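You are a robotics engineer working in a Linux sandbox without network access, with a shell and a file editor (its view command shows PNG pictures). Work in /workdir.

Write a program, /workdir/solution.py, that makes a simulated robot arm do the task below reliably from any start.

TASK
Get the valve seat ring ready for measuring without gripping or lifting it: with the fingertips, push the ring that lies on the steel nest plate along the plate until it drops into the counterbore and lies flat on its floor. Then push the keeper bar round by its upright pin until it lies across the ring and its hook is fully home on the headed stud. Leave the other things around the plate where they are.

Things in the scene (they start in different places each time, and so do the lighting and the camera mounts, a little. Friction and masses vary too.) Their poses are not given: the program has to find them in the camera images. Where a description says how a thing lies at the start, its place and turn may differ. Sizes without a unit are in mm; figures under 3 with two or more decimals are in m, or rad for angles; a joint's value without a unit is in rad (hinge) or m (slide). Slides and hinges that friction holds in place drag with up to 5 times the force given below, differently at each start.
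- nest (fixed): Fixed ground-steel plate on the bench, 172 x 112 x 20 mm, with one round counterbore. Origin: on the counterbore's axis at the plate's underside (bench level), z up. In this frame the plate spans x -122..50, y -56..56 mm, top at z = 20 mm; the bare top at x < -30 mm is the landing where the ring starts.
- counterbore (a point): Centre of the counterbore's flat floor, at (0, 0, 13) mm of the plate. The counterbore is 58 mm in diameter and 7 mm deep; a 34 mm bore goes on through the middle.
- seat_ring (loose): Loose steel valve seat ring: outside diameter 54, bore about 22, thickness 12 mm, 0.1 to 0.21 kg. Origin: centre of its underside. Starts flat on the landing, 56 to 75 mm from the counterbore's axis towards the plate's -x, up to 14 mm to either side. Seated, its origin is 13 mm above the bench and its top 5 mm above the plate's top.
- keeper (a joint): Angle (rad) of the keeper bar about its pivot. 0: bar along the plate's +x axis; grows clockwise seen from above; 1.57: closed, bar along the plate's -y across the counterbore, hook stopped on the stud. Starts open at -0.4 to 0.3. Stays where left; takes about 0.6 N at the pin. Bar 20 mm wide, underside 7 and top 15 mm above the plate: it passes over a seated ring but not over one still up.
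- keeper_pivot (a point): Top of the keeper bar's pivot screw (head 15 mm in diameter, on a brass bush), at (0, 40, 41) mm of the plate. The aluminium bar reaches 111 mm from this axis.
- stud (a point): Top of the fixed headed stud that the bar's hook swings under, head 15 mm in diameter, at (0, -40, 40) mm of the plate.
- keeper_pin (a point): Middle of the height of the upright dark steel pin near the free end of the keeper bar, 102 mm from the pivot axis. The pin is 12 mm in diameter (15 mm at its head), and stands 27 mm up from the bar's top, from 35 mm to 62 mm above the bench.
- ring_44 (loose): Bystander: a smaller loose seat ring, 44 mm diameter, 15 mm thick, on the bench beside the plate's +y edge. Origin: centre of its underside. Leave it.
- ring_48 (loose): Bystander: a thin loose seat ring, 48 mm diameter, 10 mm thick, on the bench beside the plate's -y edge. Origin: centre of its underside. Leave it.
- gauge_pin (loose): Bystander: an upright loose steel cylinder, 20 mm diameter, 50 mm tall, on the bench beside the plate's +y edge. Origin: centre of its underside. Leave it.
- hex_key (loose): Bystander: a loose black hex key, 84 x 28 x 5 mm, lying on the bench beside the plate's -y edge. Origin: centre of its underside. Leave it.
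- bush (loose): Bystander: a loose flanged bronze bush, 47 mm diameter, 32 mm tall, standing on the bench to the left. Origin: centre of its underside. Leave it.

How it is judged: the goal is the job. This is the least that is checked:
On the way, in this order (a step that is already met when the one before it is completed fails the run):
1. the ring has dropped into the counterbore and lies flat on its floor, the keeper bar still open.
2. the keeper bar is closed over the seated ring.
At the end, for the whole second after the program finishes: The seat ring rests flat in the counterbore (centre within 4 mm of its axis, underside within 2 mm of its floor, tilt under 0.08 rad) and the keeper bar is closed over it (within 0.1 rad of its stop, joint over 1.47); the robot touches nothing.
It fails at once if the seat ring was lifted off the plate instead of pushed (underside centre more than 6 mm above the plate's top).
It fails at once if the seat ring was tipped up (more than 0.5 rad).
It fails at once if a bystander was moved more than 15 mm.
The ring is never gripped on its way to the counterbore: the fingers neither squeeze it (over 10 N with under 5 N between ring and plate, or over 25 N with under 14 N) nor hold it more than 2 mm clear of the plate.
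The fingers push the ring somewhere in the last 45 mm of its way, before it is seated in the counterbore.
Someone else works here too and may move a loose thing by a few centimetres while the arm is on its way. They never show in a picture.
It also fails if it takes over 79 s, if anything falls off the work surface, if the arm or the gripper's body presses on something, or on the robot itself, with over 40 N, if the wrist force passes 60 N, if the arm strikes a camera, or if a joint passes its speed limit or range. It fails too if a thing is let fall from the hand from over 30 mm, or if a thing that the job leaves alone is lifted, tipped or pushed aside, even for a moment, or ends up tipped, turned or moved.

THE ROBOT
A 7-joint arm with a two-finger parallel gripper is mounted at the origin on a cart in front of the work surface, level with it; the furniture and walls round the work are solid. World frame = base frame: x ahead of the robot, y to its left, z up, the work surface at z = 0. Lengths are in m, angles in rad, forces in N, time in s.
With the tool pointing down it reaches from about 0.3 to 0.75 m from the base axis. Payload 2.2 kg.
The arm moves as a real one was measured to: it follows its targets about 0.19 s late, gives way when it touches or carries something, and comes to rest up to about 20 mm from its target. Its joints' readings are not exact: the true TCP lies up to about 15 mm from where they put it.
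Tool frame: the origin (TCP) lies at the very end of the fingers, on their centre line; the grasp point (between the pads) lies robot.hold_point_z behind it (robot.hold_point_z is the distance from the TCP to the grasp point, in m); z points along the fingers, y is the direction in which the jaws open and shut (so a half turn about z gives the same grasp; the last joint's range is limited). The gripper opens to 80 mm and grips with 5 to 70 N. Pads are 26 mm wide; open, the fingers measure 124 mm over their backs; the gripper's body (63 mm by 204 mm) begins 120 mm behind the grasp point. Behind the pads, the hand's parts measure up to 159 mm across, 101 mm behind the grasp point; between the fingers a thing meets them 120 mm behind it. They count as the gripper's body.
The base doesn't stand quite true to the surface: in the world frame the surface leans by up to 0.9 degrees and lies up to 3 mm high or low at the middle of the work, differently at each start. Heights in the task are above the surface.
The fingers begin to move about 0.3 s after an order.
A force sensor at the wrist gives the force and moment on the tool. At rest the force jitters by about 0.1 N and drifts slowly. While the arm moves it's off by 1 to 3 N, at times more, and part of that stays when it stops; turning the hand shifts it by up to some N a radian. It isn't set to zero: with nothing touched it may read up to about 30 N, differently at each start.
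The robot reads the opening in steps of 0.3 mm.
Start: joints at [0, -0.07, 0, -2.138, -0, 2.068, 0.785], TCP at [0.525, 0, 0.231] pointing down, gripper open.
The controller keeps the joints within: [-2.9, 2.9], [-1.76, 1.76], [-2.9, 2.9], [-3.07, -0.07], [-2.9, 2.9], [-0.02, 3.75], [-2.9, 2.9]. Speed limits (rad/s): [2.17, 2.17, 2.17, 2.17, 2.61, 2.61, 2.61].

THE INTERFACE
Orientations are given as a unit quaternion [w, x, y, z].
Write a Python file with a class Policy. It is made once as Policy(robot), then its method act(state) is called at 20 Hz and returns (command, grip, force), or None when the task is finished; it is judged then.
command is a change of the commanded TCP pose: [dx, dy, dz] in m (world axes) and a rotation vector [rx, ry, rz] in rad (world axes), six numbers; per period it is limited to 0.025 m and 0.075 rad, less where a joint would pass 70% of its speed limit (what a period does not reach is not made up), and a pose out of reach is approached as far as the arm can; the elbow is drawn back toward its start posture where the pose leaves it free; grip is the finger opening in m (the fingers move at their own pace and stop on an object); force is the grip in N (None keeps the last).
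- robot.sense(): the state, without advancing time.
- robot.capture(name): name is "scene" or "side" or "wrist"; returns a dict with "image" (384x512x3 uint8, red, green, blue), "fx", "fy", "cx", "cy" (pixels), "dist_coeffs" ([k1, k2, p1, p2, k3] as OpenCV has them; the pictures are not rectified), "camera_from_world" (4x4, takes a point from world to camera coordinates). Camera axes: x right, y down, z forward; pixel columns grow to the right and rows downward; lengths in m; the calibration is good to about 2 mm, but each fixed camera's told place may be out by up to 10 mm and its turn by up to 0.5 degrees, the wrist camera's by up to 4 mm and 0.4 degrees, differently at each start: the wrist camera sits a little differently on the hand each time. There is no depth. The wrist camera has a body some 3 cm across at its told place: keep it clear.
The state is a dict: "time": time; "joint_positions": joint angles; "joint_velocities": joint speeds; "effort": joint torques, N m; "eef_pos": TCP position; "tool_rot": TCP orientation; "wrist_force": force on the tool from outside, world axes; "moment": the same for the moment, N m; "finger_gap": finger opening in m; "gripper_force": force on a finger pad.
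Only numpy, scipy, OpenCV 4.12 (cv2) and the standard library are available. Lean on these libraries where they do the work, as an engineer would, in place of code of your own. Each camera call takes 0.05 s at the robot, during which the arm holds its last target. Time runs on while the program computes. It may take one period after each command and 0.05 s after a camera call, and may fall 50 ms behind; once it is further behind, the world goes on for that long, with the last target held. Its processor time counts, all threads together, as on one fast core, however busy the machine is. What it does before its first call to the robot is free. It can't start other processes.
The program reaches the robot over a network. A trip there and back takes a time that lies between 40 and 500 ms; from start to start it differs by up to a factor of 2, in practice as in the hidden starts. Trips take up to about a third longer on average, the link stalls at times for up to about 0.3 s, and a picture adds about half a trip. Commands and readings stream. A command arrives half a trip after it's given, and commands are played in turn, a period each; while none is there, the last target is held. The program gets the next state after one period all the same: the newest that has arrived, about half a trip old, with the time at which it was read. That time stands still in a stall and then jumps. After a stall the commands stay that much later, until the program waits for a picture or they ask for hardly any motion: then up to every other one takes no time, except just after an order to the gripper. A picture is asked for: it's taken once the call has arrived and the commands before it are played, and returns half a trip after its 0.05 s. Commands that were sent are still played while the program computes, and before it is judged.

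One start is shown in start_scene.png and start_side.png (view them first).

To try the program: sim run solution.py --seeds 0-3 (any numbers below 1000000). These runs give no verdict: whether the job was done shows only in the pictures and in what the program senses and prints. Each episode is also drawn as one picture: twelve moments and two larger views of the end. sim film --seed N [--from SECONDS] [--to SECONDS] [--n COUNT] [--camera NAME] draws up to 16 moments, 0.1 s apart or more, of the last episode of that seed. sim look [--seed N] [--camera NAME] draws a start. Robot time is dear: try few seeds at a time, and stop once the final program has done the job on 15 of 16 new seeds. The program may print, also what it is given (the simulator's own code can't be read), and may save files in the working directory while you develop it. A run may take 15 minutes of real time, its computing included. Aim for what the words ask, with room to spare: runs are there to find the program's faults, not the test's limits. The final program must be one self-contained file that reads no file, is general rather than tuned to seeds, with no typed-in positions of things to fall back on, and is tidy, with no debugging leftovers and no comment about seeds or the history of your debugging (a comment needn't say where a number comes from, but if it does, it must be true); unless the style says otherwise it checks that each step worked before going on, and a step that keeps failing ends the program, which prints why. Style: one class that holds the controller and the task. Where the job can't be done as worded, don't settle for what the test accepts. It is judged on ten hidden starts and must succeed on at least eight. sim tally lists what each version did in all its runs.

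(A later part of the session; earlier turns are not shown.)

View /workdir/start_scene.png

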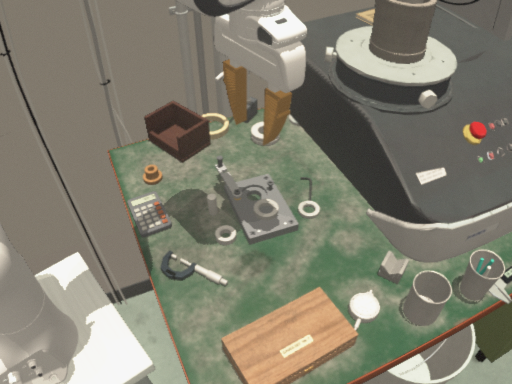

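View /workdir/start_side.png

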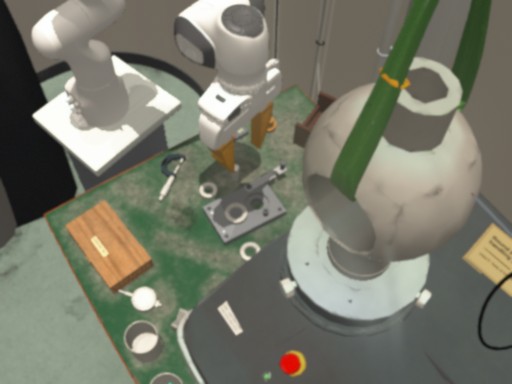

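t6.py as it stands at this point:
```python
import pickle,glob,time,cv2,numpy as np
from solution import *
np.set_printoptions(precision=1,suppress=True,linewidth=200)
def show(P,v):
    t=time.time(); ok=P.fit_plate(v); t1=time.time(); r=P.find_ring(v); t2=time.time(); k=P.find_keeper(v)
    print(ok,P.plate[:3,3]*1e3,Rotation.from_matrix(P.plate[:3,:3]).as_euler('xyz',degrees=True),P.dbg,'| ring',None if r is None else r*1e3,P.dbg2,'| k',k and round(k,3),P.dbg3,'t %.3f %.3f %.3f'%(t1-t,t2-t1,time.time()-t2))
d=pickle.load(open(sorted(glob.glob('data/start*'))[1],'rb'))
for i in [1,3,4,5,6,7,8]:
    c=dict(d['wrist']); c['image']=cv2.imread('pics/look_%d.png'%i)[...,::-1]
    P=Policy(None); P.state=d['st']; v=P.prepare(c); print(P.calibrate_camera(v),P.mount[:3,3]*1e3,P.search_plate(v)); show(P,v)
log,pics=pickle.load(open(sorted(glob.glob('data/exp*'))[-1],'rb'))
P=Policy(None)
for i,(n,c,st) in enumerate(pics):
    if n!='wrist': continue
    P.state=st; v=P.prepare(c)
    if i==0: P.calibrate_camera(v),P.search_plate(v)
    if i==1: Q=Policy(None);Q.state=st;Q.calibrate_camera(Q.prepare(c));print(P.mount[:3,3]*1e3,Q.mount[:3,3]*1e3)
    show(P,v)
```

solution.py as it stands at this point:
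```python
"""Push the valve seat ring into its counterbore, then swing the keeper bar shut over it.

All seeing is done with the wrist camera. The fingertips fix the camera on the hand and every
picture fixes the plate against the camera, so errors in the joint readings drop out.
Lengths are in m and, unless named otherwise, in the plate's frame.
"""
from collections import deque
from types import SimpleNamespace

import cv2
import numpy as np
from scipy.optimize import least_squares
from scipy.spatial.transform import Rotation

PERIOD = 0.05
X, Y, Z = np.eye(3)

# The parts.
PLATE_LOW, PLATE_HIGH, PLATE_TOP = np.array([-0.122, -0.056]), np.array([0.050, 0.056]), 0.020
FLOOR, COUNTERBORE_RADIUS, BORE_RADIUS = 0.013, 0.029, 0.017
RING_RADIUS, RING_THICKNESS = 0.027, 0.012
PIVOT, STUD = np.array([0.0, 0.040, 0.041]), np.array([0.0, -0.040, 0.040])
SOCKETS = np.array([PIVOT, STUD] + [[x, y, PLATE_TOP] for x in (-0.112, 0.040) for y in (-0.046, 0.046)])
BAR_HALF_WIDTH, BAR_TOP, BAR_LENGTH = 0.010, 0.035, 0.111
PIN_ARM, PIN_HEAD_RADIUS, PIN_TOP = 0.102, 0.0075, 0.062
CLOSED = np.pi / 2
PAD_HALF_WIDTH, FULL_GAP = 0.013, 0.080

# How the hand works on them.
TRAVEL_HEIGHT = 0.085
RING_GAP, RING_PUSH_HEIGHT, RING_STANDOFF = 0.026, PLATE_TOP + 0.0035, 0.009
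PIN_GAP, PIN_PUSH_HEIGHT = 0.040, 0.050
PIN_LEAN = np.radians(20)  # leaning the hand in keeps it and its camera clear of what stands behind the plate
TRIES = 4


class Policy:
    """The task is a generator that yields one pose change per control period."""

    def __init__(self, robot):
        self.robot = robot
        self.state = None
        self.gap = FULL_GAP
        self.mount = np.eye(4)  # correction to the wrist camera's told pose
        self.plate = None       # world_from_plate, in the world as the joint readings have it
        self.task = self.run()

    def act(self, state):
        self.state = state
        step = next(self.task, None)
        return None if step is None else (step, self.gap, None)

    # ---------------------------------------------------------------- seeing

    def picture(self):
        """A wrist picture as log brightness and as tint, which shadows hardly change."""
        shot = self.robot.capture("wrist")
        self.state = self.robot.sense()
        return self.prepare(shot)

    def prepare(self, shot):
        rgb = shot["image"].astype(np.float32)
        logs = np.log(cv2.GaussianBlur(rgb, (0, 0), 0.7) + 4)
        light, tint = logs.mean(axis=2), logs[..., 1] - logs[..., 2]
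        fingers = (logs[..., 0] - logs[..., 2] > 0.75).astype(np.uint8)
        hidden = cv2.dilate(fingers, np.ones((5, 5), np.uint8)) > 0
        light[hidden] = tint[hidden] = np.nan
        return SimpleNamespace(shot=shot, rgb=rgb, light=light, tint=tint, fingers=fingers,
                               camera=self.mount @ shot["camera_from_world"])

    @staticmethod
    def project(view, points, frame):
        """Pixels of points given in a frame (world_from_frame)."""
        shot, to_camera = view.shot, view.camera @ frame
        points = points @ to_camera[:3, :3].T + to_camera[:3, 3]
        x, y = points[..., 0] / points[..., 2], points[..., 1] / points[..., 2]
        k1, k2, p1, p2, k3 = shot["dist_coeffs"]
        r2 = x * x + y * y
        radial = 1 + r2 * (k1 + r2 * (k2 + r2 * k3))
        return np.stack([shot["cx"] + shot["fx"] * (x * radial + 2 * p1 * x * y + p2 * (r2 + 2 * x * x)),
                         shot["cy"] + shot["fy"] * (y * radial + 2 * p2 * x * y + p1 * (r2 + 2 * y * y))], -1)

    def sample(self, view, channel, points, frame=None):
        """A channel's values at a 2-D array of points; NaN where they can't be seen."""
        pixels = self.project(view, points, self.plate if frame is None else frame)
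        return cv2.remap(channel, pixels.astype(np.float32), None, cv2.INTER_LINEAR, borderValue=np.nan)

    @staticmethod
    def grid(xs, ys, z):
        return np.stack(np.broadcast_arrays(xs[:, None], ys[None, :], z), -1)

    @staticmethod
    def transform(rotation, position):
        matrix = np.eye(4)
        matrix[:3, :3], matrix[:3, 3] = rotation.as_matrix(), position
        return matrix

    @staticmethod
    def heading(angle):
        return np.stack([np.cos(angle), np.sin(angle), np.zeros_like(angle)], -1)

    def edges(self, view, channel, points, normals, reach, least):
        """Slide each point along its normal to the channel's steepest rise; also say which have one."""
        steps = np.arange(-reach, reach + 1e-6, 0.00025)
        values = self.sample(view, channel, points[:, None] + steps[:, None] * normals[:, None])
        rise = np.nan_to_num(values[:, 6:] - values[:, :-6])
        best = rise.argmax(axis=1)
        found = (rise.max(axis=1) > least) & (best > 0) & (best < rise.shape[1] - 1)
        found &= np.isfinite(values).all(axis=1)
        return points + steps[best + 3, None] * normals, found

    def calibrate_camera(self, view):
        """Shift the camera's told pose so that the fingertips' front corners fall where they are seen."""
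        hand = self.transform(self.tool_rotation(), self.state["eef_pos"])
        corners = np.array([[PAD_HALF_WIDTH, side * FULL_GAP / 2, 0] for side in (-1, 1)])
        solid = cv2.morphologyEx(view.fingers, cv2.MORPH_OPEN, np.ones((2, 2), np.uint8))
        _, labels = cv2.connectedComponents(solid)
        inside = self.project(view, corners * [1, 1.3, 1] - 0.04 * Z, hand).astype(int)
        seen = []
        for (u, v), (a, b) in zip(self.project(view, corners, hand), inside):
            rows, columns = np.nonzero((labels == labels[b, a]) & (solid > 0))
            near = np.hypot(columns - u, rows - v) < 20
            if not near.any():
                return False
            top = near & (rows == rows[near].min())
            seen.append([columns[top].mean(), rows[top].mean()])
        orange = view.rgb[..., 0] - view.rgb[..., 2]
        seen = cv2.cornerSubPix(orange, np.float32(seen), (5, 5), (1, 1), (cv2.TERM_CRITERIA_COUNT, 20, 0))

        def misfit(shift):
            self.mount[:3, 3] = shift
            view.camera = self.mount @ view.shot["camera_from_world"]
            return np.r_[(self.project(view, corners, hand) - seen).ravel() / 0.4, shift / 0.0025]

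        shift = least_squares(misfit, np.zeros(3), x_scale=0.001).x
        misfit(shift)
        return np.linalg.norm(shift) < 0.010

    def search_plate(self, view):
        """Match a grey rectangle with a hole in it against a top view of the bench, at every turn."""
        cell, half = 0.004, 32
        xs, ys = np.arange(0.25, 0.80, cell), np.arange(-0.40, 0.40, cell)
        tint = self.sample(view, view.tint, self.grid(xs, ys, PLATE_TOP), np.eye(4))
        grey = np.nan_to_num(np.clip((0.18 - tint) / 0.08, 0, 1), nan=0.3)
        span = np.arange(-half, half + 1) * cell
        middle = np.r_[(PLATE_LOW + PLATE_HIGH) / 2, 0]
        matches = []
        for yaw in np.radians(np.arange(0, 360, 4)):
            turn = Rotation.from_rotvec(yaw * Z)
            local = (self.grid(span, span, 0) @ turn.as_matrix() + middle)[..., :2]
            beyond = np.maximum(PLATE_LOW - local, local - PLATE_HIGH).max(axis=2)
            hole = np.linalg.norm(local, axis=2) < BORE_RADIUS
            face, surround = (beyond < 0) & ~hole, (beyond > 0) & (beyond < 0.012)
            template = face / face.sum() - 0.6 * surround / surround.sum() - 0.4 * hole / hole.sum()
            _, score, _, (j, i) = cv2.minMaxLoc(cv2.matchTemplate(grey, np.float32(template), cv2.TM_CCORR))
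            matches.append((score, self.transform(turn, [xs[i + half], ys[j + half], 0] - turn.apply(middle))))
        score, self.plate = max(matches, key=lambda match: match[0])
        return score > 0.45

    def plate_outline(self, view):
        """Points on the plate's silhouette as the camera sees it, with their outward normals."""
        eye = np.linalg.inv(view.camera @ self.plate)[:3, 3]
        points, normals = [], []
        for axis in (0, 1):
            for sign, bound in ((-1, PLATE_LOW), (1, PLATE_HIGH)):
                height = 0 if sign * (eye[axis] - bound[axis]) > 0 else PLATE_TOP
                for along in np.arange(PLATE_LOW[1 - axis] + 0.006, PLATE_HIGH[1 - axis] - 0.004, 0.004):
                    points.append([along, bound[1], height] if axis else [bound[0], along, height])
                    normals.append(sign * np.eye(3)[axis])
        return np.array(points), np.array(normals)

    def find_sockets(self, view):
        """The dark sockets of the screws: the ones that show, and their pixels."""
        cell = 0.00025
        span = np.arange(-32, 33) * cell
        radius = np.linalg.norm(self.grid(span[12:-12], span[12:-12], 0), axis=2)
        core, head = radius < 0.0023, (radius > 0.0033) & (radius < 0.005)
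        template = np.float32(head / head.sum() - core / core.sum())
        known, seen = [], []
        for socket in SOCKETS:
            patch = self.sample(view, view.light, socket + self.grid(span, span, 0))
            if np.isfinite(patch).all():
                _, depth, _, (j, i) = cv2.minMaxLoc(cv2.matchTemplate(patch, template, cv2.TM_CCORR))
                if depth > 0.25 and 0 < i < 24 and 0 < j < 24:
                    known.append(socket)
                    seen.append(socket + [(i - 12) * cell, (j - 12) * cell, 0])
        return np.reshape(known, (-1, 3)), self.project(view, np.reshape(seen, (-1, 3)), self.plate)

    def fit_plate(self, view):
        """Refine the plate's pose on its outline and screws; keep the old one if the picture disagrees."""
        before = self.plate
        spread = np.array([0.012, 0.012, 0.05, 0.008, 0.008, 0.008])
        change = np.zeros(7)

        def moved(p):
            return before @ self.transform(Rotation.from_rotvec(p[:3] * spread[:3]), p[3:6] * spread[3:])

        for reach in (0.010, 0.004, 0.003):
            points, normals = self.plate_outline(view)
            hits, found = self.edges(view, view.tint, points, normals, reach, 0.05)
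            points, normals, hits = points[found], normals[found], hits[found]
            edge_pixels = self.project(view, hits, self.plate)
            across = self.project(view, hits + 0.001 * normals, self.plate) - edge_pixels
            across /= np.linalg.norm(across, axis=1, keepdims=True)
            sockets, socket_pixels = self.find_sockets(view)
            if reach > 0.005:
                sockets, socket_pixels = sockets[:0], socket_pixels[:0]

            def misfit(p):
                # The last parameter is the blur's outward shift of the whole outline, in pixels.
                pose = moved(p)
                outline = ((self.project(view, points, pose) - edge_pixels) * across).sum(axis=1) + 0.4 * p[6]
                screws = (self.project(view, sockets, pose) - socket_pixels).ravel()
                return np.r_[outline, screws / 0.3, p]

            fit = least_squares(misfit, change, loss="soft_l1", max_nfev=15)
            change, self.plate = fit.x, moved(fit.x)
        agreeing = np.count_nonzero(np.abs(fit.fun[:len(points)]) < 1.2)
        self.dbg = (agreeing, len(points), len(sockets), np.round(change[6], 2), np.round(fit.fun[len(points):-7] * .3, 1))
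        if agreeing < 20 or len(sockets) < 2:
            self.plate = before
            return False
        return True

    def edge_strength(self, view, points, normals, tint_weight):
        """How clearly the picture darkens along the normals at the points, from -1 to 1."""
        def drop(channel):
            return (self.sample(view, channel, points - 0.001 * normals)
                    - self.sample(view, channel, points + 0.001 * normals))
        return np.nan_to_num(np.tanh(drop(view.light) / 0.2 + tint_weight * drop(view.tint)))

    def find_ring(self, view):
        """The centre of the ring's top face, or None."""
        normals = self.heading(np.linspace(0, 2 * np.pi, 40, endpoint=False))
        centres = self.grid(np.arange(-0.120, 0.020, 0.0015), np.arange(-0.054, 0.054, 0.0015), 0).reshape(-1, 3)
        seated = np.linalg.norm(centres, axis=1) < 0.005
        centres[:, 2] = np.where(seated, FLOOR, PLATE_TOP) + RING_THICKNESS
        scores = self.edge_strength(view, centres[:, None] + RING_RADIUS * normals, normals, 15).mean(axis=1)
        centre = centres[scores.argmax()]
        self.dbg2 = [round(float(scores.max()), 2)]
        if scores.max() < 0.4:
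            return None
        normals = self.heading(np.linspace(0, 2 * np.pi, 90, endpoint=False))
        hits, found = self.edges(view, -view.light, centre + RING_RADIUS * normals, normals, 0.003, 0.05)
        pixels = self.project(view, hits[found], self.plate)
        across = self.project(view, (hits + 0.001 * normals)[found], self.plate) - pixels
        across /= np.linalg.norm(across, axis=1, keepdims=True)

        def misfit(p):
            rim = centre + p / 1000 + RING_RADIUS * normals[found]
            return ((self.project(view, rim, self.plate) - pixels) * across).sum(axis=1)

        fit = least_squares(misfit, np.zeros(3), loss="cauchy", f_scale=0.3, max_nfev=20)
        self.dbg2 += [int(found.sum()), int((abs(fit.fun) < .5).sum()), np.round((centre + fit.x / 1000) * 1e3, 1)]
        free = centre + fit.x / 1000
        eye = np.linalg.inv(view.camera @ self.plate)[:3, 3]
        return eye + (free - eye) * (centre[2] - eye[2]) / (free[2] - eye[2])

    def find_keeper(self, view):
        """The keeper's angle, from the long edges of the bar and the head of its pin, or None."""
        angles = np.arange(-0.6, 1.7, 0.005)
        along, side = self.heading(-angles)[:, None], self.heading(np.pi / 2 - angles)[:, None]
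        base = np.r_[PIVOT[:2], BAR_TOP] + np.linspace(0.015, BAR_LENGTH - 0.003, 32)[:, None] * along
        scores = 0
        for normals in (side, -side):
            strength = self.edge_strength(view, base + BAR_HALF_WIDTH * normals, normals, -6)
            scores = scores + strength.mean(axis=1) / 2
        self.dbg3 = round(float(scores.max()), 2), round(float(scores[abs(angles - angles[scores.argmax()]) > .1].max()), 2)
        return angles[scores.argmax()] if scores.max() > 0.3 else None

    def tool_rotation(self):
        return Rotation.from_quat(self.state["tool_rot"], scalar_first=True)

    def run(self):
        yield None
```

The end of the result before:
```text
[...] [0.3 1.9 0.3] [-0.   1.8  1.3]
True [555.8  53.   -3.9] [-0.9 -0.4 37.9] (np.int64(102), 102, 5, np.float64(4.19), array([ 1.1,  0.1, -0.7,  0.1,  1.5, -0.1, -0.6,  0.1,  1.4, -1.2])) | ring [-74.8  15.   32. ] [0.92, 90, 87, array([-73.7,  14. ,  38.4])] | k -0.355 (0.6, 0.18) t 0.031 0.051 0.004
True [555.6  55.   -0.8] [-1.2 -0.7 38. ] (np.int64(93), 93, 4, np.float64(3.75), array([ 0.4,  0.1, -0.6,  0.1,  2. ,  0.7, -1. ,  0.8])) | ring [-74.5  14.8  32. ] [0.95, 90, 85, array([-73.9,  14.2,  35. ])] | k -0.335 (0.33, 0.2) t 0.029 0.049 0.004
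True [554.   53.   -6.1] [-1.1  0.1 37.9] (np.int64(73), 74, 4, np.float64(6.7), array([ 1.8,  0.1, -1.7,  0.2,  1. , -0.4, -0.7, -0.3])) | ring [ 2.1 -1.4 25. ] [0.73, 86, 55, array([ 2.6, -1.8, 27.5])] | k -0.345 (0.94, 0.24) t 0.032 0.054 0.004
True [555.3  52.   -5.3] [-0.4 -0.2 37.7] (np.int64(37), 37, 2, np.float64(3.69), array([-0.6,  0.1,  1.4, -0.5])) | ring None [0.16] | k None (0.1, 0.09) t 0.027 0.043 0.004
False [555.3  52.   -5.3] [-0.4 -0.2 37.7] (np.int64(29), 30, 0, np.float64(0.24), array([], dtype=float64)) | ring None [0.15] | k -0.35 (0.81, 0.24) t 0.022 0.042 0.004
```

```bash
cd /workdir; cat > t7.py <<'E'
import pickle,glob,time,cv2,numpy as np
import solution
from solution import *
np.set_printoptions(precision=1,suppress=True,linewidth=200)
log,pics=pickle.load(open(sorted(glob.glob('data/exp*'))[-1],'rb'))
P=Policy(None); out=[]
for i,(n,c,st) in enumerate(pics[:6]):
    if n!='wrist': continue
    P.state=st; v=P.prepare(c)
    if i==0: P.calibrate_camera(v),P.search_plate(v)
    P.fit_plate(v)
    # refit on luminance edges of the top face + pivot and stud only
    g=cv2.GaussianBlur(v.rgb[...,2],(0,0),.5)
    for it in range(3):
        pts,nr=P.plate_outline(v); pts[:,2]=.02
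        h,f=P.edges(v,-g,pts,nr,.003,12); px=P.project(v,h[f],P.plate); ac=P.project(v,(h+.001*nr)[f],P.plate)-px; ac/=np.linalg.norm(ac,axis=1,keepdims=True)
        k,sp=P.find_sockets(v); b=P.plate
        mv=lambda p:b@P.transform(Rotation.from_rotvec(p[:3]*.01),p[3:]*.001)
        m=k[:,2]>.03
        r=least_squares(lambda p:np.r_[((P.project(v,pts[f],mv(p))-px)*ac).sum(1),(P.project(v,k[m],mv(p))-sp[m]).ravel()*2,p*.01],np.zeros(6),loss='cauchy',f_scale=.3)
        P.plate=mv(r.x)
    print(P.plate[:3,3]*1e3,Rotation.from_matrix(P.plate[:3,:3]).as_euler('xyz',degrees=True),np.median(abs(r.fun)),r.fun[-10:-6]/2)
    k,sp=P.find_sockets(v)
    print([ (least_squares(lambda p:P.project(v,np.r_[p/1e3,kk[2]],P.plate)-s,kk[:2]*1e3).x).round(1).tolist() for kk,s in zip(k,sp)])
    P.find_ring(v); print(P.dbg2)
    if i in (1,5):
        G=P.grid(np.arange(.13,-.13,-.00025),np.arange(.11,-.07,-.00025),.02 if i==1 else .035)
        out.append(P.sample(v,v.rgb,G)[...,::-1]); 
        if i==1: out.append(np.repeat(np.nan_to_num(P.sample(v,v.tint,G))[...,None]*600+60,3,2))
cv2.imwrite('z.png',np.clip(np.nan_to_num(np.hstack(out)),0,255).astype(np.uint8))
E
python3 t7.py
```

View /workdir/z.png

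```text
[556.5  48.5   2.3] [-0.9 -0.4 37.6] 0.1388239195106465 [ 0.1  0.1  0.2 -0.1]
[[0.0, 40.0], [0.0, -39.8], [-110.0, -43.5], [-110.0, 44.5], [38.0, -43.7]]
[0.92, 90, 88, array([-72.7,  13.5,  35.3])]
[555.7  52.6   1.8] [-0.5 -0.6 37.8] 0.025377198152437917 [-0.  -0.   0.3 -0. ]
[[0.0, 40.0], [0.0, -39.8], [-110.2, -43.7], [-110.0, 44.2], [38.0, -43.8]]
[0.97, 90, 86, array([-73.4,  14.4,  33. ])]
[555.4  54.7   1.8] [-0.8 -0.6 37.9] 0.1529947290734981 [-0.2 -0.1  0.1 -0. ]
[[-0.0, 39.8], [0.0, -40.0], [-110.0, -44.0], [-110.0, 44.3]]
[0.98, 90, 84, array([-73.6,  14.4,  31.8])]
[556.2  53.8   1.8] [-0.8 -0.5 37.9] 0.2683513057484938 [-0.2  0.3  0.   0. ]
[[0.3, 40.0], [0.0, -40.0], [38.0, -44.0], [38.3, 43.8]]
[0.58, 83, 56, array([ 1. , -0.8, 21. ])]
```

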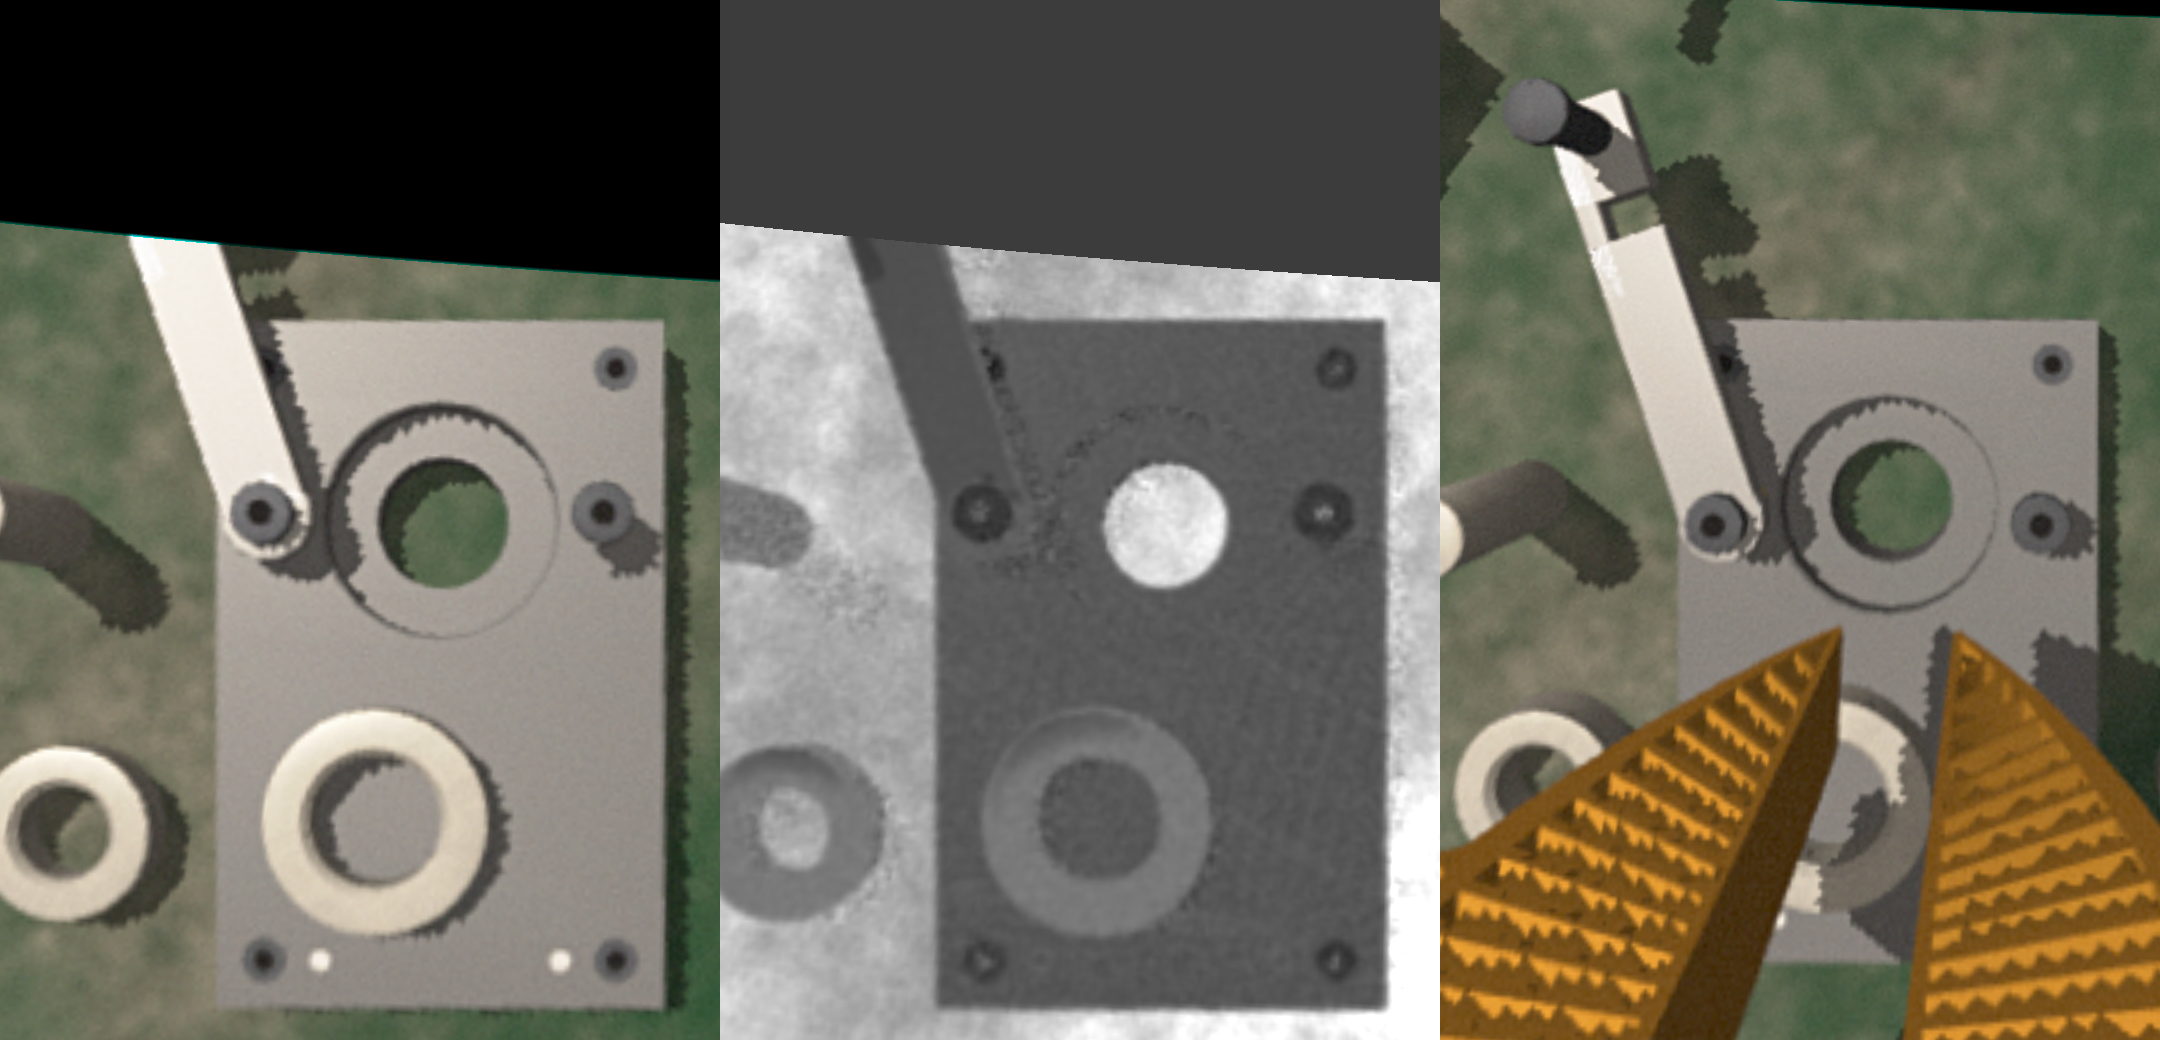

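```bash
cd /workdir; cat > solution.py <<'E'
"""Push the valve seat ring into its counterbore, then swing the keeper bar shut over it.

All seeing is done with the wrist camera. The fingertips fix the camera on the hand and every
picture fixes the plate against the camera, so errors in the joint readings drop out.
Lengths are in m and, unless named otherwise, in the plate's frame.
"""
from collections import deque
from types import SimpleNamespace

import cv2
import numpy as np
from scipy.optimize import least_squares
from scipy.spatial.transform import Rotation

PERIOD = 0.05
X, Y, Z = np.eye(3)

# The parts.
PLATE_LOW, PLATE_HIGH, PLATE_TOP = np.array([-0.122, -0.056]), np.array([0.050, 0.056]), 0.020
FLOOR, COUNTERBORE_RADIUS, BORE_RADIUS = 0.013, 0.029, 0.017
RING_RADIUS, RING_THICKNESS = 0.027, 0.012
RING_PLAY = COUNTERBORE_RADIUS - RING_RADIUS
PIVOT, STUD = np.array([0.0, 0.040, 0.041]), np.array([0.0, -0.040, 0.040])
SOCKETS = np.array([PIVOT, STUD] + [[x, y, PLATE_TOP] for x in (-0.110, 0.038) for y in (-0.044, 0.044)])
BAR_HALF_WIDTH, BAR_TOP, BAR_LENGTH = 0.010, 0.035, 0.111
PIN_ARM, PIN_HEAD_RADIUS = 0.102, 0.0075
CLOSED = np.pi / 2
PAD_HALF_WIDTH, FULL_GAP = 0.013, 0.080

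# How the hand works on them.
TRAVEL_HEIGHT = 0.085
RING_GAP, RING_PUSH_HEIGHT, RING_STANDOFF = 0.026, PLATE_TOP + 0.0035, 0.010
RING_CONTACT = PAD_HALF_WIDTH + np.sqrt(RING_RADIUS ** 2 - (RING_GAP / 2) ** 2)  # TCP to ring centre
PIN_GAP, PIN_PUSH_HEIGHT = 0.040, 0.050
PIN_CONTACT = PIN_GAP / 2 - PIN_HEAD_RADIUS  # TCP to pin centre
PIN_LEAN = np.radians(20)  # leaning in keeps the hand and its camera clear of what stands behind the plate
TRIES = 4


class Policy:
    """The task is a generator that yields one pose change per control period."""

    def __init__(self, robot):
        self.robot = robot
        self.state = None
        self.gap = FULL_GAP
        self.mount = np.eye(4)          # correction to the wrist camera's told pose
        self.plate = None               # world_from_plate, in the world as the joint readings have it
        self.trail = deque(maxlen=18)   # latest wanted TCP positions, world
        self.rotation = None            # wanted tool orientation, world
        self.bias = np.zeros(3)         # added to the wanted position against sag and joint friction
        self.readings = deque(maxlen=5)
        self.task = self.run()

    def act(self, state):
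        self.state = state
        step = next(self.task, None)
        return None if step is None else (step, self.gap, None)

    # ---------------------------------------------------------------- the task

    def run(self):
        self.trail.append(self.state["eef_pos"])
        self.rotation = self.tool_rotation()
        try:
            ring = self.first_look()
            yield from self.seat_ring(ring)
            yield from self.close_keeper()
            print("Done: the ring is seated and the keeper is closed over it.")
        except RuntimeError as error:
            print(f"Stopped: {error}.")
            yield from self.withdraw()

    def first_look(self):
        view = self.picture()
        if not self.calibrate_camera(view):
            raise RuntimeError("the fingertips are not where the wrist camera should see them")
        if not self.search_plate(view):
            raise RuntimeError("the nest plate is not in sight")
        self.fit_plate(view)
        return self.find_ring(view)

    def seat_ring(self, ring):
        self.gap = RING_GAP
        for _ in range(TRIES + 2):
            ring = yield from self.get_behind_ring(ring)
            if ring is None:
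                continue
            yield from self.push_ring(ring)
            ring = self.find_ring(self.look())
            if ring is not None and self.is_seated(ring):
                return
        raise RuntimeError("the ring would not go into the counterbore")

    @staticmethod
    def is_seated(ring):
        return np.linalg.norm(ring[:2]) < RING_PLAY + 0.001 and ring[2] < FLOOR + RING_THICKNESS + 0.002

    @staticmethod
    def push_line(ring):
        """Where to push the ring's centre to, and the heading of that push."""
        goal = np.zeros(3)
        return goal, np.arctan2(goal[1] - ring[1], goal[0] - ring[0])

    def get_behind_ring(self, ring):
        """Bring the fingertips down behind the ring, looking on the way; its place, or None."""
        for height, speed in ((0.065, 0.15), (0.040, 0.05), (RING_PUSH_HEIGHT, 0.025)):
            _, yaw = self.push_line(ring)
            stance = ring * [1, 1, 0] - (RING_CONTACT + RING_STANDOFF) * self.heading(yaw) + height * Z
            yield from self.move(stance, self.hand(yaw), speed)
            yield from self.settle(0.003 if height > 0.03 else 0.0015)
            ring = self.find_ring(self.look())
        return ring

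    def push_ring(self, ring):
        """Push the ring, cradled between the two fingertips, until it meets the counterbore's far wall."""
        goal, yaw = self.push_line(ring)
        ahead = self.heading(yaw)
        end = goal + (RING_PLAY - RING_CONTACT) * ahead + RING_PUSH_HEIGHT * Z
        left = (end - self.wanted()) @ ahead
        yield from self.move(end - left * ahead, self.hand(yaw), 0.025)
        rest = self.force()
        while left > -0.020:
            left -= np.clip(left + 0.004, 0.010, 0.025) * PERIOD
            yield self.step(self.to_world(end - left * ahead), self.rotation)
            if (rest - self.force()) @ ahead > 5 or (self.tip() - end) @ ahead > 0.003:
                break
        yield from self.move(self.tip() - 0.010 * ahead + 0.003 * Z, self.hand(yaw), 0.06)
        yield from self.settle(0.005)

    def close_keeper(self):
        yield from self.rise()
        for attempt in range(TRIES):
            yield from self.move([-0.040, 0, TRAVEL_HEIGHT], self.hand(0), 0.15)
            yield from self.settle(0.010)
            angle = self.find_keeper(self.look())
            if angle is None:
                continue
            if angle > CLOSED - 0.04:
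                return
            if attempt < TRIES - 1:
                yield from self.push_keeper(angle)
        raise RuntimeError("the keeper bar would not close")

    def pin_pose(self, angle, lead, height=PIN_PUSH_HEIGHT):
        """The hand astride the pin at a keeper angle, its TCP a lead ahead of the pin."""
        place = PIVOT * [1, 1, 0] + PIN_ARM * self.heading(-angle) + lead * self.heading(-angle - np.pi / 2)
        return place + height * Z, self.hand(-angle, PIN_LEAN)

    def pushed_angle(self):
        """The keeper angle at which the pushing pad now stands."""
        x, y, _ = self.tip() - PIVOT
        return -np.arctan2(y, x) - np.arcsin(PIN_CONTACT / np.hypot(x, y))

    def push_keeper(self, angle):
        """Lower the open jaws round the pin and push it along its arc with one pad until it stops."""
        self.gap = PIN_GAP
        yield from self.move(*self.pin_pose(angle, 0, TRAVEL_HEIGHT), 0.15)
        yield from self.settle(0.003)
        yield from self.move(*self.pin_pose(angle, 0), 0.04)
        yield from self.settle(0.003)
        rest = self.force()
        yield from self.move(*self.pin_pose(angle, PIN_CONTACT), 0.025)
        drags, rate = [], 0.1
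        while angle < CLOSED + 0.25:
            rate = min(rate + 0.02, np.clip(1.5 * (CLOSED + 0.05 - angle), 0.11, 0.5))
            angle += rate * PERIOD
            place, rotation = self.pin_pose(angle, PIN_CONTACT)
            yield self.step(self.to_world(place), rotation)
            reached = self.pushed_angle()
            drag = (rest - self.force()) @ self.heading(-reached - np.pi / 2)
            if reached < CLOSED - 0.12:
                drags.append(drag)
            elif drag > np.median(drags[-15:] or [3]) + 5 or reached > CLOSED + 0.08:
                break
            if drag > 12:
                break
        yield from self.move(*self.pin_pose(self.pushed_angle(), 0.002), 0.06)
        yield from self.settle(0.005)
        yield from self.rise()

    # ---------------------------------------------------------------- moving

    def tool_rotation(self):
        return Rotation.from_quat(self.state["tool_rot"], scalar_first=True)

    def to_world(self, point):
        return self.plate[:3, :3] @ point + self.plate[:3, 3]

    def to_plate(self, point):
        return (point - self.plate[:3, 3]) @ self.plate[:3, :3]

    def tip(self):
        return self.to_plate(self.state["eef_pos"])

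    def wanted(self):
        return self.to_plate(self.trail[-1])

    def force(self):
        return np.mean([state["wrist_force"] for state in self.readings][-2:], axis=0) @ self.plate[:3, :3]

    def hand(self, yaw, lean=0.0):
        """World orientation of the tool pointing down at the plate, its camera side towards yaw."""
        return Rotation.from_matrix(self.plate[:3, :3]) * Rotation.from_euler("ZXY", [yaw, np.pi, lean])

    def step(self, position, rotation):
        """The pose change that takes the wanted pose here, with feedback on the arm's error.

        The arm runs late by an unknown time, so its error is taken to the nearest recent waypoint.
        """
        before = self.trail[-1] + self.bias
        if not self.readings or self.state["time"] > self.readings[-1]["time"]:
            self.readings.append(self.state)
            if len(self.trail) == self.trail.maxlen:
                path = np.array(self.trail)[:-5] - self.state["eef_pos"]
                legs = np.diff(path, axis=0)
                share = np.clip(-(path[:-1] * legs).sum(axis=1) / ((legs ** 2).sum(axis=1) + 1e-12), 0, 1)
                error = min(path[:-1] + share[:, None] * legs, key=np.linalg.norm)
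                self.bias = np.clip(self.bias + 1.4 * PERIOD * np.clip(error, -0.005, 0.005), -0.025, 0.025)
        turn = (rotation * self.rotation.inv()).as_rotvec()
        self.trail.append(position)
        self.rotation = rotation
        return np.r_[position + self.bias - before, turn]

    def move(self, goal, rotation, speed):
        """A smooth straight move, at a top speed."""
        start, first = self.trail[-1], self.rotation
        shift, turn = self.to_world(goal) - start, (rotation * first.inv()).as_rotvec()
        duration = 1.5 * max(np.linalg.norm(shift) / speed, np.linalg.norm(turn) / 1.0)
        for u in np.linspace(0, 1, int(duration / PERIOD) + 2)[1:]:
            share = u * u * (3 - 2 * u)
            yield self.step(start + share * shift, Rotation.from_rotvec(share * turn) * first)

    def settle(self, tolerance, patience=2.5):
        """Hold the wanted pose until the arm rests near it."""
        for count in range(int(patience / PERIOD)):
            yield self.step(self.trail[-1], self.rotation)
            positions = np.array([state["eef_pos"] for state in self.readings])
            still = np.ptp(positions, axis=0).max() < 0.0006
            if count >= 8 and still and np.linalg.norm(positions[-1] - self.trail[-1]) < tolerance:
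                return

    def rise(self):
        yield from self.move(self.wanted() * [1, 1, 0] + TRAVEL_HEIGHT * Z, self.rotation, 0.12)

    def withdraw(self):
        if self.plate is not None and self.wanted()[2] < TRAVEL_HEIGHT:
            yield from self.rise()

    # ---------------------------------------------------------------- seeing

    def look(self):
        view = self.picture()
        self.fit_plate(view)
        return view

    def picture(self):
        shot = self.robot.capture("wrist")
        self.state = self.robot.sense()
        return self.prepare(shot)

    def prepare(self, shot):
        """A picture's channels, blanked where the fingers are. Shadows hardly change the tint."""
        rgb = shot["image"].astype(np.float32)
        smooth = cv2.GaussianBlur(rgb, (0, 0), 0.7)
        logs = np.log(smooth + 4)
        fingers = (logs[..., 0] - logs[..., 2] > 0.75).astype(np.uint8)
        hidden = cv2.dilate(fingers, np.ones((5, 5), np.uint8)) > 0
        smooth[hidden] = logs[hidden] = np.nan
        return SimpleNamespace(shot=shot, camera=self.mount @ shot["camera_from_world"],
                               fingers=fingers, orange=rgb[..., 0] - rgb[..., 2],
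                               red=smooth[..., 0].copy(), blue=smooth[..., 2].copy(),
                               light=logs.mean(axis=2), tint=logs[..., 1] - logs[..., 2])

    @staticmethod
    def grid(xs, ys, z):
        return np.stack(np.broadcast_arrays(xs[:, None], ys[None, :], z), -1)

    @staticmethod
    def heading(angle):
        return np.stack([np.cos(angle), np.sin(angle), np.zeros_like(angle)], -1)

    @staticmethod
    def transform(rotation, position):
        matrix = np.eye(4)
        matrix[:3, :3], matrix[:3, 3] = rotation.as_matrix(), position
        return matrix

    def project(self, view, points, frame=None):
        """Pixels of points given in a frame (world_from_frame), by default the plate's."""
        shot, to_camera = view.shot, view.camera @ (self.plate if frame is None else frame)
        points = points @ to_camera[:3, :3].T + to_camera[:3, 3]
        x, y = points[..., 0] / points[..., 2], points[..., 1] / points[..., 2]
        k1, k2, p1, p2, k3 = shot["dist_coeffs"]
        r2 = x * x + y * y
        radial = 1 + r2 * (k1 + r2 * (k2 + r2 * k3))
        return np.stack([shot["cx"] + shot["fx"] * (x * radial + 2 * p1 * x * y + p2 * (r2 + 2 * x * x)),
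                         shot["cy"] + shot["fy"] * (y * radial + 2 * p2 * x * y + p1 * (r2 + 2 * y * y))], -1)

    def sample(self, view, channel, points, frame=None):
        """A channel's values at a 2-D array of points; NaN where they can't be seen."""
        pixels = self.project(view, points, frame).astype(np.float32)
        return cv2.remap(channel, pixels, None, cv2.INTER_LINEAR, borderValue=np.nan)

    def edges(self, view, channel, points, normals, reach, least):
        """Search along each point's normal for the channel's steepest rise.

        Returns which points have one, and a function that gives those points' pixel distances to it.
        """
        steps = np.arange(-reach, reach + 1e-6, 0.00025)
        values = self.sample(view, channel, points[:, None] + steps[:, None] * normals[:, None])
        rise = np.nan_to_num(values[:, 6:] - values[:, :-6])
        best = rise.argmax(axis=1)
        found = (rise.max(axis=1) > least) & (best > 0) & (best < rise.shape[1] - 1)
        found &= np.isfinite(values).all(axis=1)
        hits = (points + steps[best + 3, None] * normals)[found]
        pixels = self.project(view, hits)
        across = self.project(view, hits + 0.001 * normals[found]) - pixels
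        across /= np.linalg.norm(across, axis=1, keepdims=True)
        return found, lambda predicted: ((predicted - pixels) * across).sum(axis=1)

    def contrast(self, view, inside, outside, tint_weight):
        """How clearly the inside points are brighter and more tinted than the outside ones, -1 to 1."""
        light, tint = (self.sample(view, channel, inside) - self.sample(view, channel, outside)
                       for channel in (view.light, view.tint))
        return np.nan_to_num(np.tanh(light / 0.2 + tint_weight * tint)).mean(axis=1)

    def calibrate_camera(self, view):
        """Shift the camera's told pose so that the fingertips' front corners fall where they are seen."""
        hand = self.transform(self.tool_rotation(), self.state["eef_pos"])
        corners = np.array([[PAD_HALF_WIDTH, side * FULL_GAP / 2, 0] for side in (-1, 1)])
        solid = cv2.morphologyEx(view.fingers, cv2.MORPH_OPEN, np.ones((2, 2), np.uint8))
        _, labels = cv2.connectedComponents(solid)
        inside = self.project(view, corners * [1, 1.3, 1] - 0.04 * Z, hand).astype(int)
        seen = []
        for (u, v), (a, b) in zip(self.project(view, corners, hand), inside):
            rows, columns = np.nonzero((labels == labels[b, a]) & (solid > 0))
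            near = np.hypot(columns - u, rows - v) < 20
            if not near.any():
                return False
            top = near & (rows == rows[near].min())
            seen.append([columns[top].mean(), rows[top].mean()])
        seen = cv2.cornerSubPix(view.orange, np.float32(seen), (5, 5), (1, 1), (cv2.TERM_CRITERIA_COUNT, 20, 0))

        def misfit(shift):
            self.mount[:3, 3] = shift
            view.camera = self.mount @ view.shot["camera_from_world"]
            return np.r_[(self.project(view, corners, hand) - seen).ravel() / 0.4, shift / 0.0025]

        shift = least_squares(misfit, np.zeros(3), x_scale=0.001).x
        misfit(shift)
        return np.linalg.norm(shift) < 0.010

    def search_plate(self, view):
        """Match a grey rectangle with a hole in it against a top view of the bench, at every turn."""
        cell, half = 0.004, 32
        xs, ys = np.arange(0.25, 0.80, cell), np.arange(-0.40, 0.40, cell)
        tint = self.sample(view, view.tint, self.grid(xs, ys, PLATE_TOP), np.eye(4))
        grey = np.nan_to_num(np.clip((0.18 - tint) / 0.08, 0, 1), nan=0.3)
        span = np.arange(-half, half + 1) * cell
        middle = np.r_[(PLATE_LOW + PLATE_HIGH) / 2, 0]
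        matches = []
        for yaw in np.radians(np.arange(0, 360, 4)):
            turn = Rotation.from_rotvec(yaw * Z)
            local = (self.grid(span, span, 0) @ turn.as_matrix() + middle)[..., :2]
            beyond = np.maximum(PLATE_LOW - local, local - PLATE_HIGH).max(axis=2)
            hole = np.linalg.norm(local, axis=2) < BORE_RADIUS
            face, surround = (beyond < 0) & ~hole, (beyond > 0) & (beyond < 0.012)
            template = face / face.sum() - 0.6 * surround / surround.sum() - 0.4 * hole / hole.sum()
            _, score, _, (j, i) = cv2.minMaxLoc(cv2.matchTemplate(grey, np.float32(template), cv2.TM_CCORR))
            matches.append((score, self.transform(turn, [xs[i + half], ys[j + half], 0] - turn.apply(middle))))
        score, self.plate = max(matches, key=lambda match: match[0])
        return score > 0.45

    def plate_outline(self, view):
        """Points on the plate's silhouette as the camera sees it, with their outward normals."""
        eye = np.linalg.inv(view.camera @ self.plate)[:3, 3]
        points, normals = [], []
        for axis in (0, 1):
            for sign, bound in ((-1, PLATE_LOW), (1, PLATE_HIGH)):
                height = 0 if sign * (eye[axis] - bound[axis]) > 0 else PLATE_TOP
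                for along in np.arange(PLATE_LOW[1 - axis] + 0.006, PLATE_HIGH[1 - axis] - 0.004, 0.004):
                    points.append([along, bound[1], height] if axis else [bound[0], along, height])
                    normals.append(sign * np.eye(3)[axis])
        return np.array(points), np.array(normals)

    def find_sockets(self, view):
        """The dark sockets of the screws: the ones that show, and their pixels."""
        cell = 0.00025
        span = np.arange(-32, 33) * cell
        radius = np.linalg.norm(self.grid(span[12:-12], span[12:-12], 0), axis=2)
        core, head = radius < 0.0023, (radius > 0.0033) & (radius < 0.005)
        template = np.float32(head / head.sum() - core / core.sum())
        known, seen = [], []
        for socket in SOCKETS:
            patch = self.sample(view, view.light, socket + self.grid(span, span, 0))
            if np.isfinite(patch).all():
                _, depth, _, (j, i) = cv2.minMaxLoc(cv2.matchTemplate(patch, template, cv2.TM_CCORR))
                if depth > 0.25 and 0 < i < 24 and 0 < j < 24:
                    known.append(socket)
                    seen.append(socket + [(i - 12) * cell, (j - 12) * cell, 0])
        return np.reshape(known, (-1, 3)), self.project(view, np.reshape(seen, (-1, 3)))

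    def fit_plate(self, view):
        """Refine the plate's pose on its outline and screws; keep the old one if the picture disagrees."""
        before, change = self.plate, np.zeros(6)

        def moved(p):
            return before @ self.transform(Rotation.from_rotvec(p[:3] * [0.01, 0.01, 0.05]), p[3:] * 0.008)

        # The tint finds the outline from afar; brightness then places the top face's edges more exactly.
        for reach, fine in ((0.011, False), (0.005, False), (0.003, True), (0.002, True)):
            points, normals = self.plate_outline(view)
            if fine:
                on_top = points[:, 2] > 0
                points, normals = points[on_top], normals[on_top]
            channel, least = (-view.blue, 5) if fine else (view.tint, 0.05)
            found, distances = self.edges(view, channel, points, normals, reach, least)
            points = points[found]
            sockets, pixels = self.find_sockets(view) if reach < 0.01 else (np.empty((0, 3)), 0)

            def misfit(p):
                pose = moved(p)
                return np.r_[distances(self.project(view, points, pose)) / 0.7,
                             (self.project(view, sockets, pose) - pixels).ravel() / 0.25, p]

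            fit = least_squares(misfit, change, loss="soft_l1", max_nfev=15)
            change, self.plate = fit.x, moved(fit.x)
        agreeing = np.count_nonzero(np.abs(fit.fun[:len(points)]) < 1.2)
        self.dbg = (int(agreeing), len(points), len(sockets), np.round(fit.fun[len(points):-6] * .25, 1))
        if agreeing < 15 or len(sockets) < 2:
            self.plate = before
            return False
        return True

    def find_ring(self, view):
        """The centre of the ring's top face, or None. Its height comes from the ring's apparent size."""
        normals = self.heading(np.linspace(0, 2 * np.pi, 32, endpoint=False))
        centres = self.grid(np.arange(-0.120, 0.020, 0.002), np.arange(-0.054, 0.054, 0.002), 0).reshape(-1, 3)
        sunk = np.linalg.norm(centres, axis=1) < 0.005
        centres[:, 2] = np.where(sunk, FLOOR, PLATE_TOP) + RING_THICKNESS

        def circles(radius):
            return centres[:, None] + radius * normals

        # The rim alone would also match the empty counterbore, so the face must stand out as well.
        rim = self.contrast(view, circles(RING_RADIUS - 0.0015), circles(RING_RADIUS + 0.0015), 15)
        face = self.contrast(view, circles(RING_RADIUS - 0.005), circles(RING_RADIUS + 0.005), 15)
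        scores = rim + face
        centre = centres[scores.argmax()]
        self.dbg2 = [round(float(rim[scores.argmax()]), 2), round(float(face[scores.argmax()]), 2)]
        if scores.max() < 0.8:
            return None
        normals = self.heading(np.linspace(0, 2 * np.pi, 90, endpoint=False))
        for reach in (0.0035, 0.002):
            found, distances = self.edges(view, -view.red, centre + RING_RADIUS * normals, normals, reach, 5)
            if found.sum() < 30:
                return None
            points = centre + RING_RADIUS * normals[found]
            fit = least_squares(lambda shift: distances(self.project(view, points + shift / 1000)),
                                np.zeros(3), loss="cauchy", f_scale=0.3, max_nfev=20)
            centre = centre + fit.x / 1000
        self.dbg2 += [int(found.sum()), int((abs(fit.fun) < .5).sum())]
        return centre

    def find_keeper(self, view):
        """The keeper's angle, from the long edges of its bar, or None."""
        angles = np.arange(-0.6, 1.7, 0.005)
        along, side = self.heading(-angles)[:, None], self.heading(np.pi / 2 - angles)[:, None]
        spine = np.r_[PIVOT[:2], BAR_TOP] + np.linspace(0.015, BAR_LENGTH - 0.003, 32)[:, None] * along
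        scores = sum(self.contrast(view, spine + (BAR_HALF_WIDTH - 0.001) * normals,
                                   spine + (BAR_HALF_WIDTH + 0.001) * normals, -6) for normals in (side, -side))
        self.dbg3 = round(float(scores.max()), 2), round(float(scores[abs(angles - angles[scores.argmax()]) > .1].max()), 2)
        return angles[scores.argmax()] if scores.max() > 0.6 else None
E
cat > dev_tail.py <<'E'


import pickle as _pk, time as _tm
_Base = Policy
np.set_printoptions(precision=1, suppress=True, linewidth=200)
class Policy(_Base):
    def __init__(s, r):
        super().__init__(r); s._log=[]; s._pics=[]
    def act(s, st):
        o = super().act(st)
        g=s.task; names=[]
        while g is not None and g.gi_frame is not None:
            names.append(g.gi_code.co_name); g=g.gi_yieldfrom
        s._log.append((st, s.trail[-1].copy(), s.bias.copy(), s.plate, '/'.join(names[2:])))
        if o is None:
            _pk.dump((s._log, s._pics, s.mount), open('data/run_%d.pkl' % int(_tm.time()*1000), 'wb'))
        return o
    def picture(s):
        v = super().picture(); s._pics.append((v.shot, s.state, s.plate)); return v
    def calibrate_camera(s, v):
        o = super().calibrate_camera(v); print('mount', s.mount[:3,3]*1e3); return o
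    def fit_plate(s, v):
        o = super().fit_plate(v)
        print('t%.1f'%s.state['time'], o, 'plate', s.plate[:3,3]*1e3, Rotation.from_matrix(s.plate[:3,:3]).as_euler('xyz',degrees=True), 'tip', s.tip()*1e3, getattr(s,'dbg','')[:3]); return o
    def find_ring(s, v, *a):
        o = super().find_ring(v, *a); print('     ring', None if o is None else o*1e3, getattr(s,'dbg2','')); return o
    def find_keeper(s, v):
        o = super().find_keeper(v); print('     keeper', o and round(o,3), getattr(s,'dbg3','')); return o
E
cat > mk.sh <<'E'
cat solution.py dev_tail.py > dev.py
E
cat > showlog.py <<'E'
import pickle,glob,sys,numpy as np,cv2
np.set_printoptions(precision=1,suppress=True,linewidth=200)
f=sorted(glob.glob('data/run*'))[int(sys.argv[1])]
log,pics,mount=pickle.load(open(f,'rb'))
n=int(sys.argv[2]); pat=sys.argv[3] if len(sys.argv)>3 else ''
F0=log[0][0]['wrist_force']
for i,(st,ref,b,T,name) in enumerate(log):
    if n and i%n==0 and pat in name:
        R=T[:3,:3]; print('%5.2f'%st['time'],name[-26:].ljust(26),'ref',(ref-T[:3,3])@R*1e3,'tip',(st['eef_pos']-T[:3,3])@R*1e3,'b',b@R*1e3,'F',(st['wrist_force']-F0)@R)
im=[p[0]['image'][...,::-1] for p in pics]
while len(im)%4: im.append(im[0]*0)
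cv2.imwrite('m.png',np.vstack([np.hstack(im[i:i+4]) for i in range(0,len(im),4)]))
E
python3 t6.py; sh mk.sh; sim run dev.py --seeds 2
```

```text
True [ 0.6  1.6 -2.6] True
True [ 537.7 -107.7    4.3] [-0.4  0.1 53.9] (96, 96, 6, array([-0. , -0.1,  0.1, -0.2, -0.1, -0.1, -0.1, -0.1,  0. ,  0. , -0.3,  0.6])) | ring [-78.5 -14.6  31.3] [0.83, 0.99, 82, 77] | k -0.355 (1.43, 0.43) t 0.037 0.060 0.004
True [0.3 1.9 0.1] True
True [556.2  48.6   1.1] [-0.9 -0.  37.5] (82, 82, 6, array([-0.1, -0.2,  0. , -0. , -0.1, -0.1,  0.1, -0.1,  0.2, -0.1, -0.4,  0.6])) | ring [-73.3  13.8  33.6] [0.95, 0.98, 90, 90] | k -0.33 (1.88, 0.39) t 0.035 0.044 0.004
True [-0.6 -0.3 -2.3] True
True [577.7  14.7   1.3] [-1.  -0.3 42.1] (125, 125, 5, array([-0.2, -0.2,  0.1, -0.2,  0.5,  0.6,  0.1, -0.1,  0. , -0. ])) | ring [-58.5  -9.6  33.5] [0.94, 0.99, 90, 89] | k 0.075 (1.75, 0.48) t 0.035 0.048 0.004
True [-0.7 -1.8  1.1] True
True [541.1 -67.9   6.7] [-0.6  0.5 37.5] (76, 76, 4, array([ 0. ,  0. ,  0.2, -0.1, -0.2, -0.1,  0. ,  0. ])) | ring [-77.8   3.1  30.8] [0.85, 0.8, 79, 79] | k -0.16 (1.85, 0.19) t 0.034 0.048 0.004
True [ 0.4 -3.8 -0.4] True
True [541.2  31.6   1.5] [-0.9 -0.2 44.8] (82, 82, 5, array([ 0.1, -0.1, -0.1, -0. , -0. , -0. ,  0. , -0. ,  0.2,  0. ])) | ring [-74.2  -7.   33.3] [0.62, 0.78, 90, 83] | k 0.215 (1.69, 0.38) t 0.031 0.052 0.004
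True [ 0.5  0.4 -3.4] True
True [535.9  86.    4.8] [-0.3  0.3 48.3] (73, 73, 6, array([ 0. , -0. ,  0.2, -0.1, -0.1,  0.1, -0.1, -0.1, -0.1, -0.1, -0. ,  0.6])) | ring [-56.3   4.2  30. ] [0.97, 0.99, 88, 85] | k -0.3 (1.79, 0.4) t 0.032 0.044 0.004
True [-1.5 -0.1 -2.2] True
True [539.5  62.9   3.1] [-0.8 -0.  42.9] (66, 66, 5, array([ 0. , -0.2, -0. , -0. , -0.1,  0. ,  0.1, -0.5, -0. , -0.3])) | ring [-74.   -3.   32.4] [0.9, 0.95, 88, 85] | k 0.035 (1.79, 0.37) t 0.039 0.044 0.005
True [556.3  48.7   1.2] [-0.9  0.  37.5] (82, 82, 6, array([-0.1, -0.2,  0.1, -0.1,  0. , -0. ,  0.1, -0.1,  0.1, -0. , -0.5,  0.7])) | ring [-73.3  13.7  33.9] [0.96, 0.98, 90, 90] | k -0.33 (1.89, 0.38) t 0.033 0.034 0.004
[0.3 1.9 0.3] [-0.   1.8  1.3]
True [555.7  52.6   1.6] [-0.6 -0.3 37.8] (123, 124, 6, array([-0. , -0.4,  0. , -0.1,  0. , -0. ,  0.2, -0.2,  0.3,  0. , -1.8,  0.8])) | ring [-73.8  14.8  31. ] [0.98, 0.99, 90, 90] | k -0.33 (1.16, 0.4) t 0.034 0.048 0.004
True [555.3  54.6   1.5] [-0.5 -0.5 37.9] (93, 93, 4, array([-0.2, -0.1,  0.1, -0. ,  0. , -0. ,  0.3, -0. ])) | ring [-73.7  14.7  31.2] [0.99, 0.98, 90, 90] | k -0.35 (0.65, 0.37) t 0.032 0.044 0.004
True [556.3  53.9   1.8] [-0.9 -0.4 37.9] (47, 48, 4, array([ 0. ,  0.1,  0. , -0.1,  0.3, -0.1, -0.4,  0. ])) | ring None [0.31, 0.28] | k -0.33 (1.89, 0.34) t 0.033 0.044 0.004
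True [557.5  55.3   3. ] [-0.7 -0.4 37.8] (29, 29, 2, array([-0.1, -0. , -0. ,  0. ])) | ring None [0.18, 0.15] | k None (0.18, 0.18) t 0.024 0.029 0.004
False [557.5  55.3   3. ] [-0.7 -0.4 37.8] (17, 18, 1, array([-0.4,  0. ])) | ring None [0.15, 0.21] | k -0.325 (1.74, 0.3) t 0.027 0.041 0.004
seed 2: ran (43.85 s, 0.66 s of it while the program computed)
  peaks (forces smoothed over 0.04 s; joint_speed as a share of its limit): {'wrist_N': 14.21, 'joint_speed': 0.52}
  printed:
    mount [0.3 1.9 0.3]
    t0.2 True plate [556.3  48.7   1.2] [-0.9  0.  37.5] tip [-55.9 -22.2 224.2] (82, 82, 6)
         ring [-73.3  13.7  33.9] [0.96, 0.98, 90, 90]
    t3.4 True plate [555.4  55.6   1.8] [-0.6 -0.4 38. ] tip [-123.    19.5   66. ] (90, 90, 4)
         ring [-73.7  14.7  31.2] [0.98, 0.98, 90, 87]
    t6.7 True plate [555.3  56.5   2. ] [-0.5 -0.6 38. ] tip [-119.6   23.3   39.2] (77, 78, 3)
         ring [-73.7  14.7  31.1] [0.99, 0.98, 90, 90]
    t10.4 True plate [555.2  57.    1.9] [-0.4 -0.6 38. ] tip [-120.7   24.2   22.8] (73, 74, 2)
         ring [-73.7  14.7  30.9] [0.98, 0.97, 90, 90]
    t18.7 True plate [555.9  55.7   1.9] [-0.7 -0.5 37.9] tip [-41.6  10.   27.1] (76, 77, 4)
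         ring [ 2.   0.4 23.9] [1.0, 0.99, 90, 86]
    t21.2 True plate [556.5  53.8   2.1] [-0.8 -0.5 37.8] tip [-43.3   5.8  88.1] (82, 83, 4)
         keeper -0.325 (1.89, 0.27)
    t42.4 True plate [556.5  53.8   2.2] [-0.8 -0.6 37.9] tip [-38.5  -1.3  86. ] (87, 88, 4)
         keeper 1.565 (1.59, 0.35)
    Done: the ring is seated and the keeper is closed over it.
seed 2 drawn, picture: /workdir/pics/film_4_2.png
1 run
```

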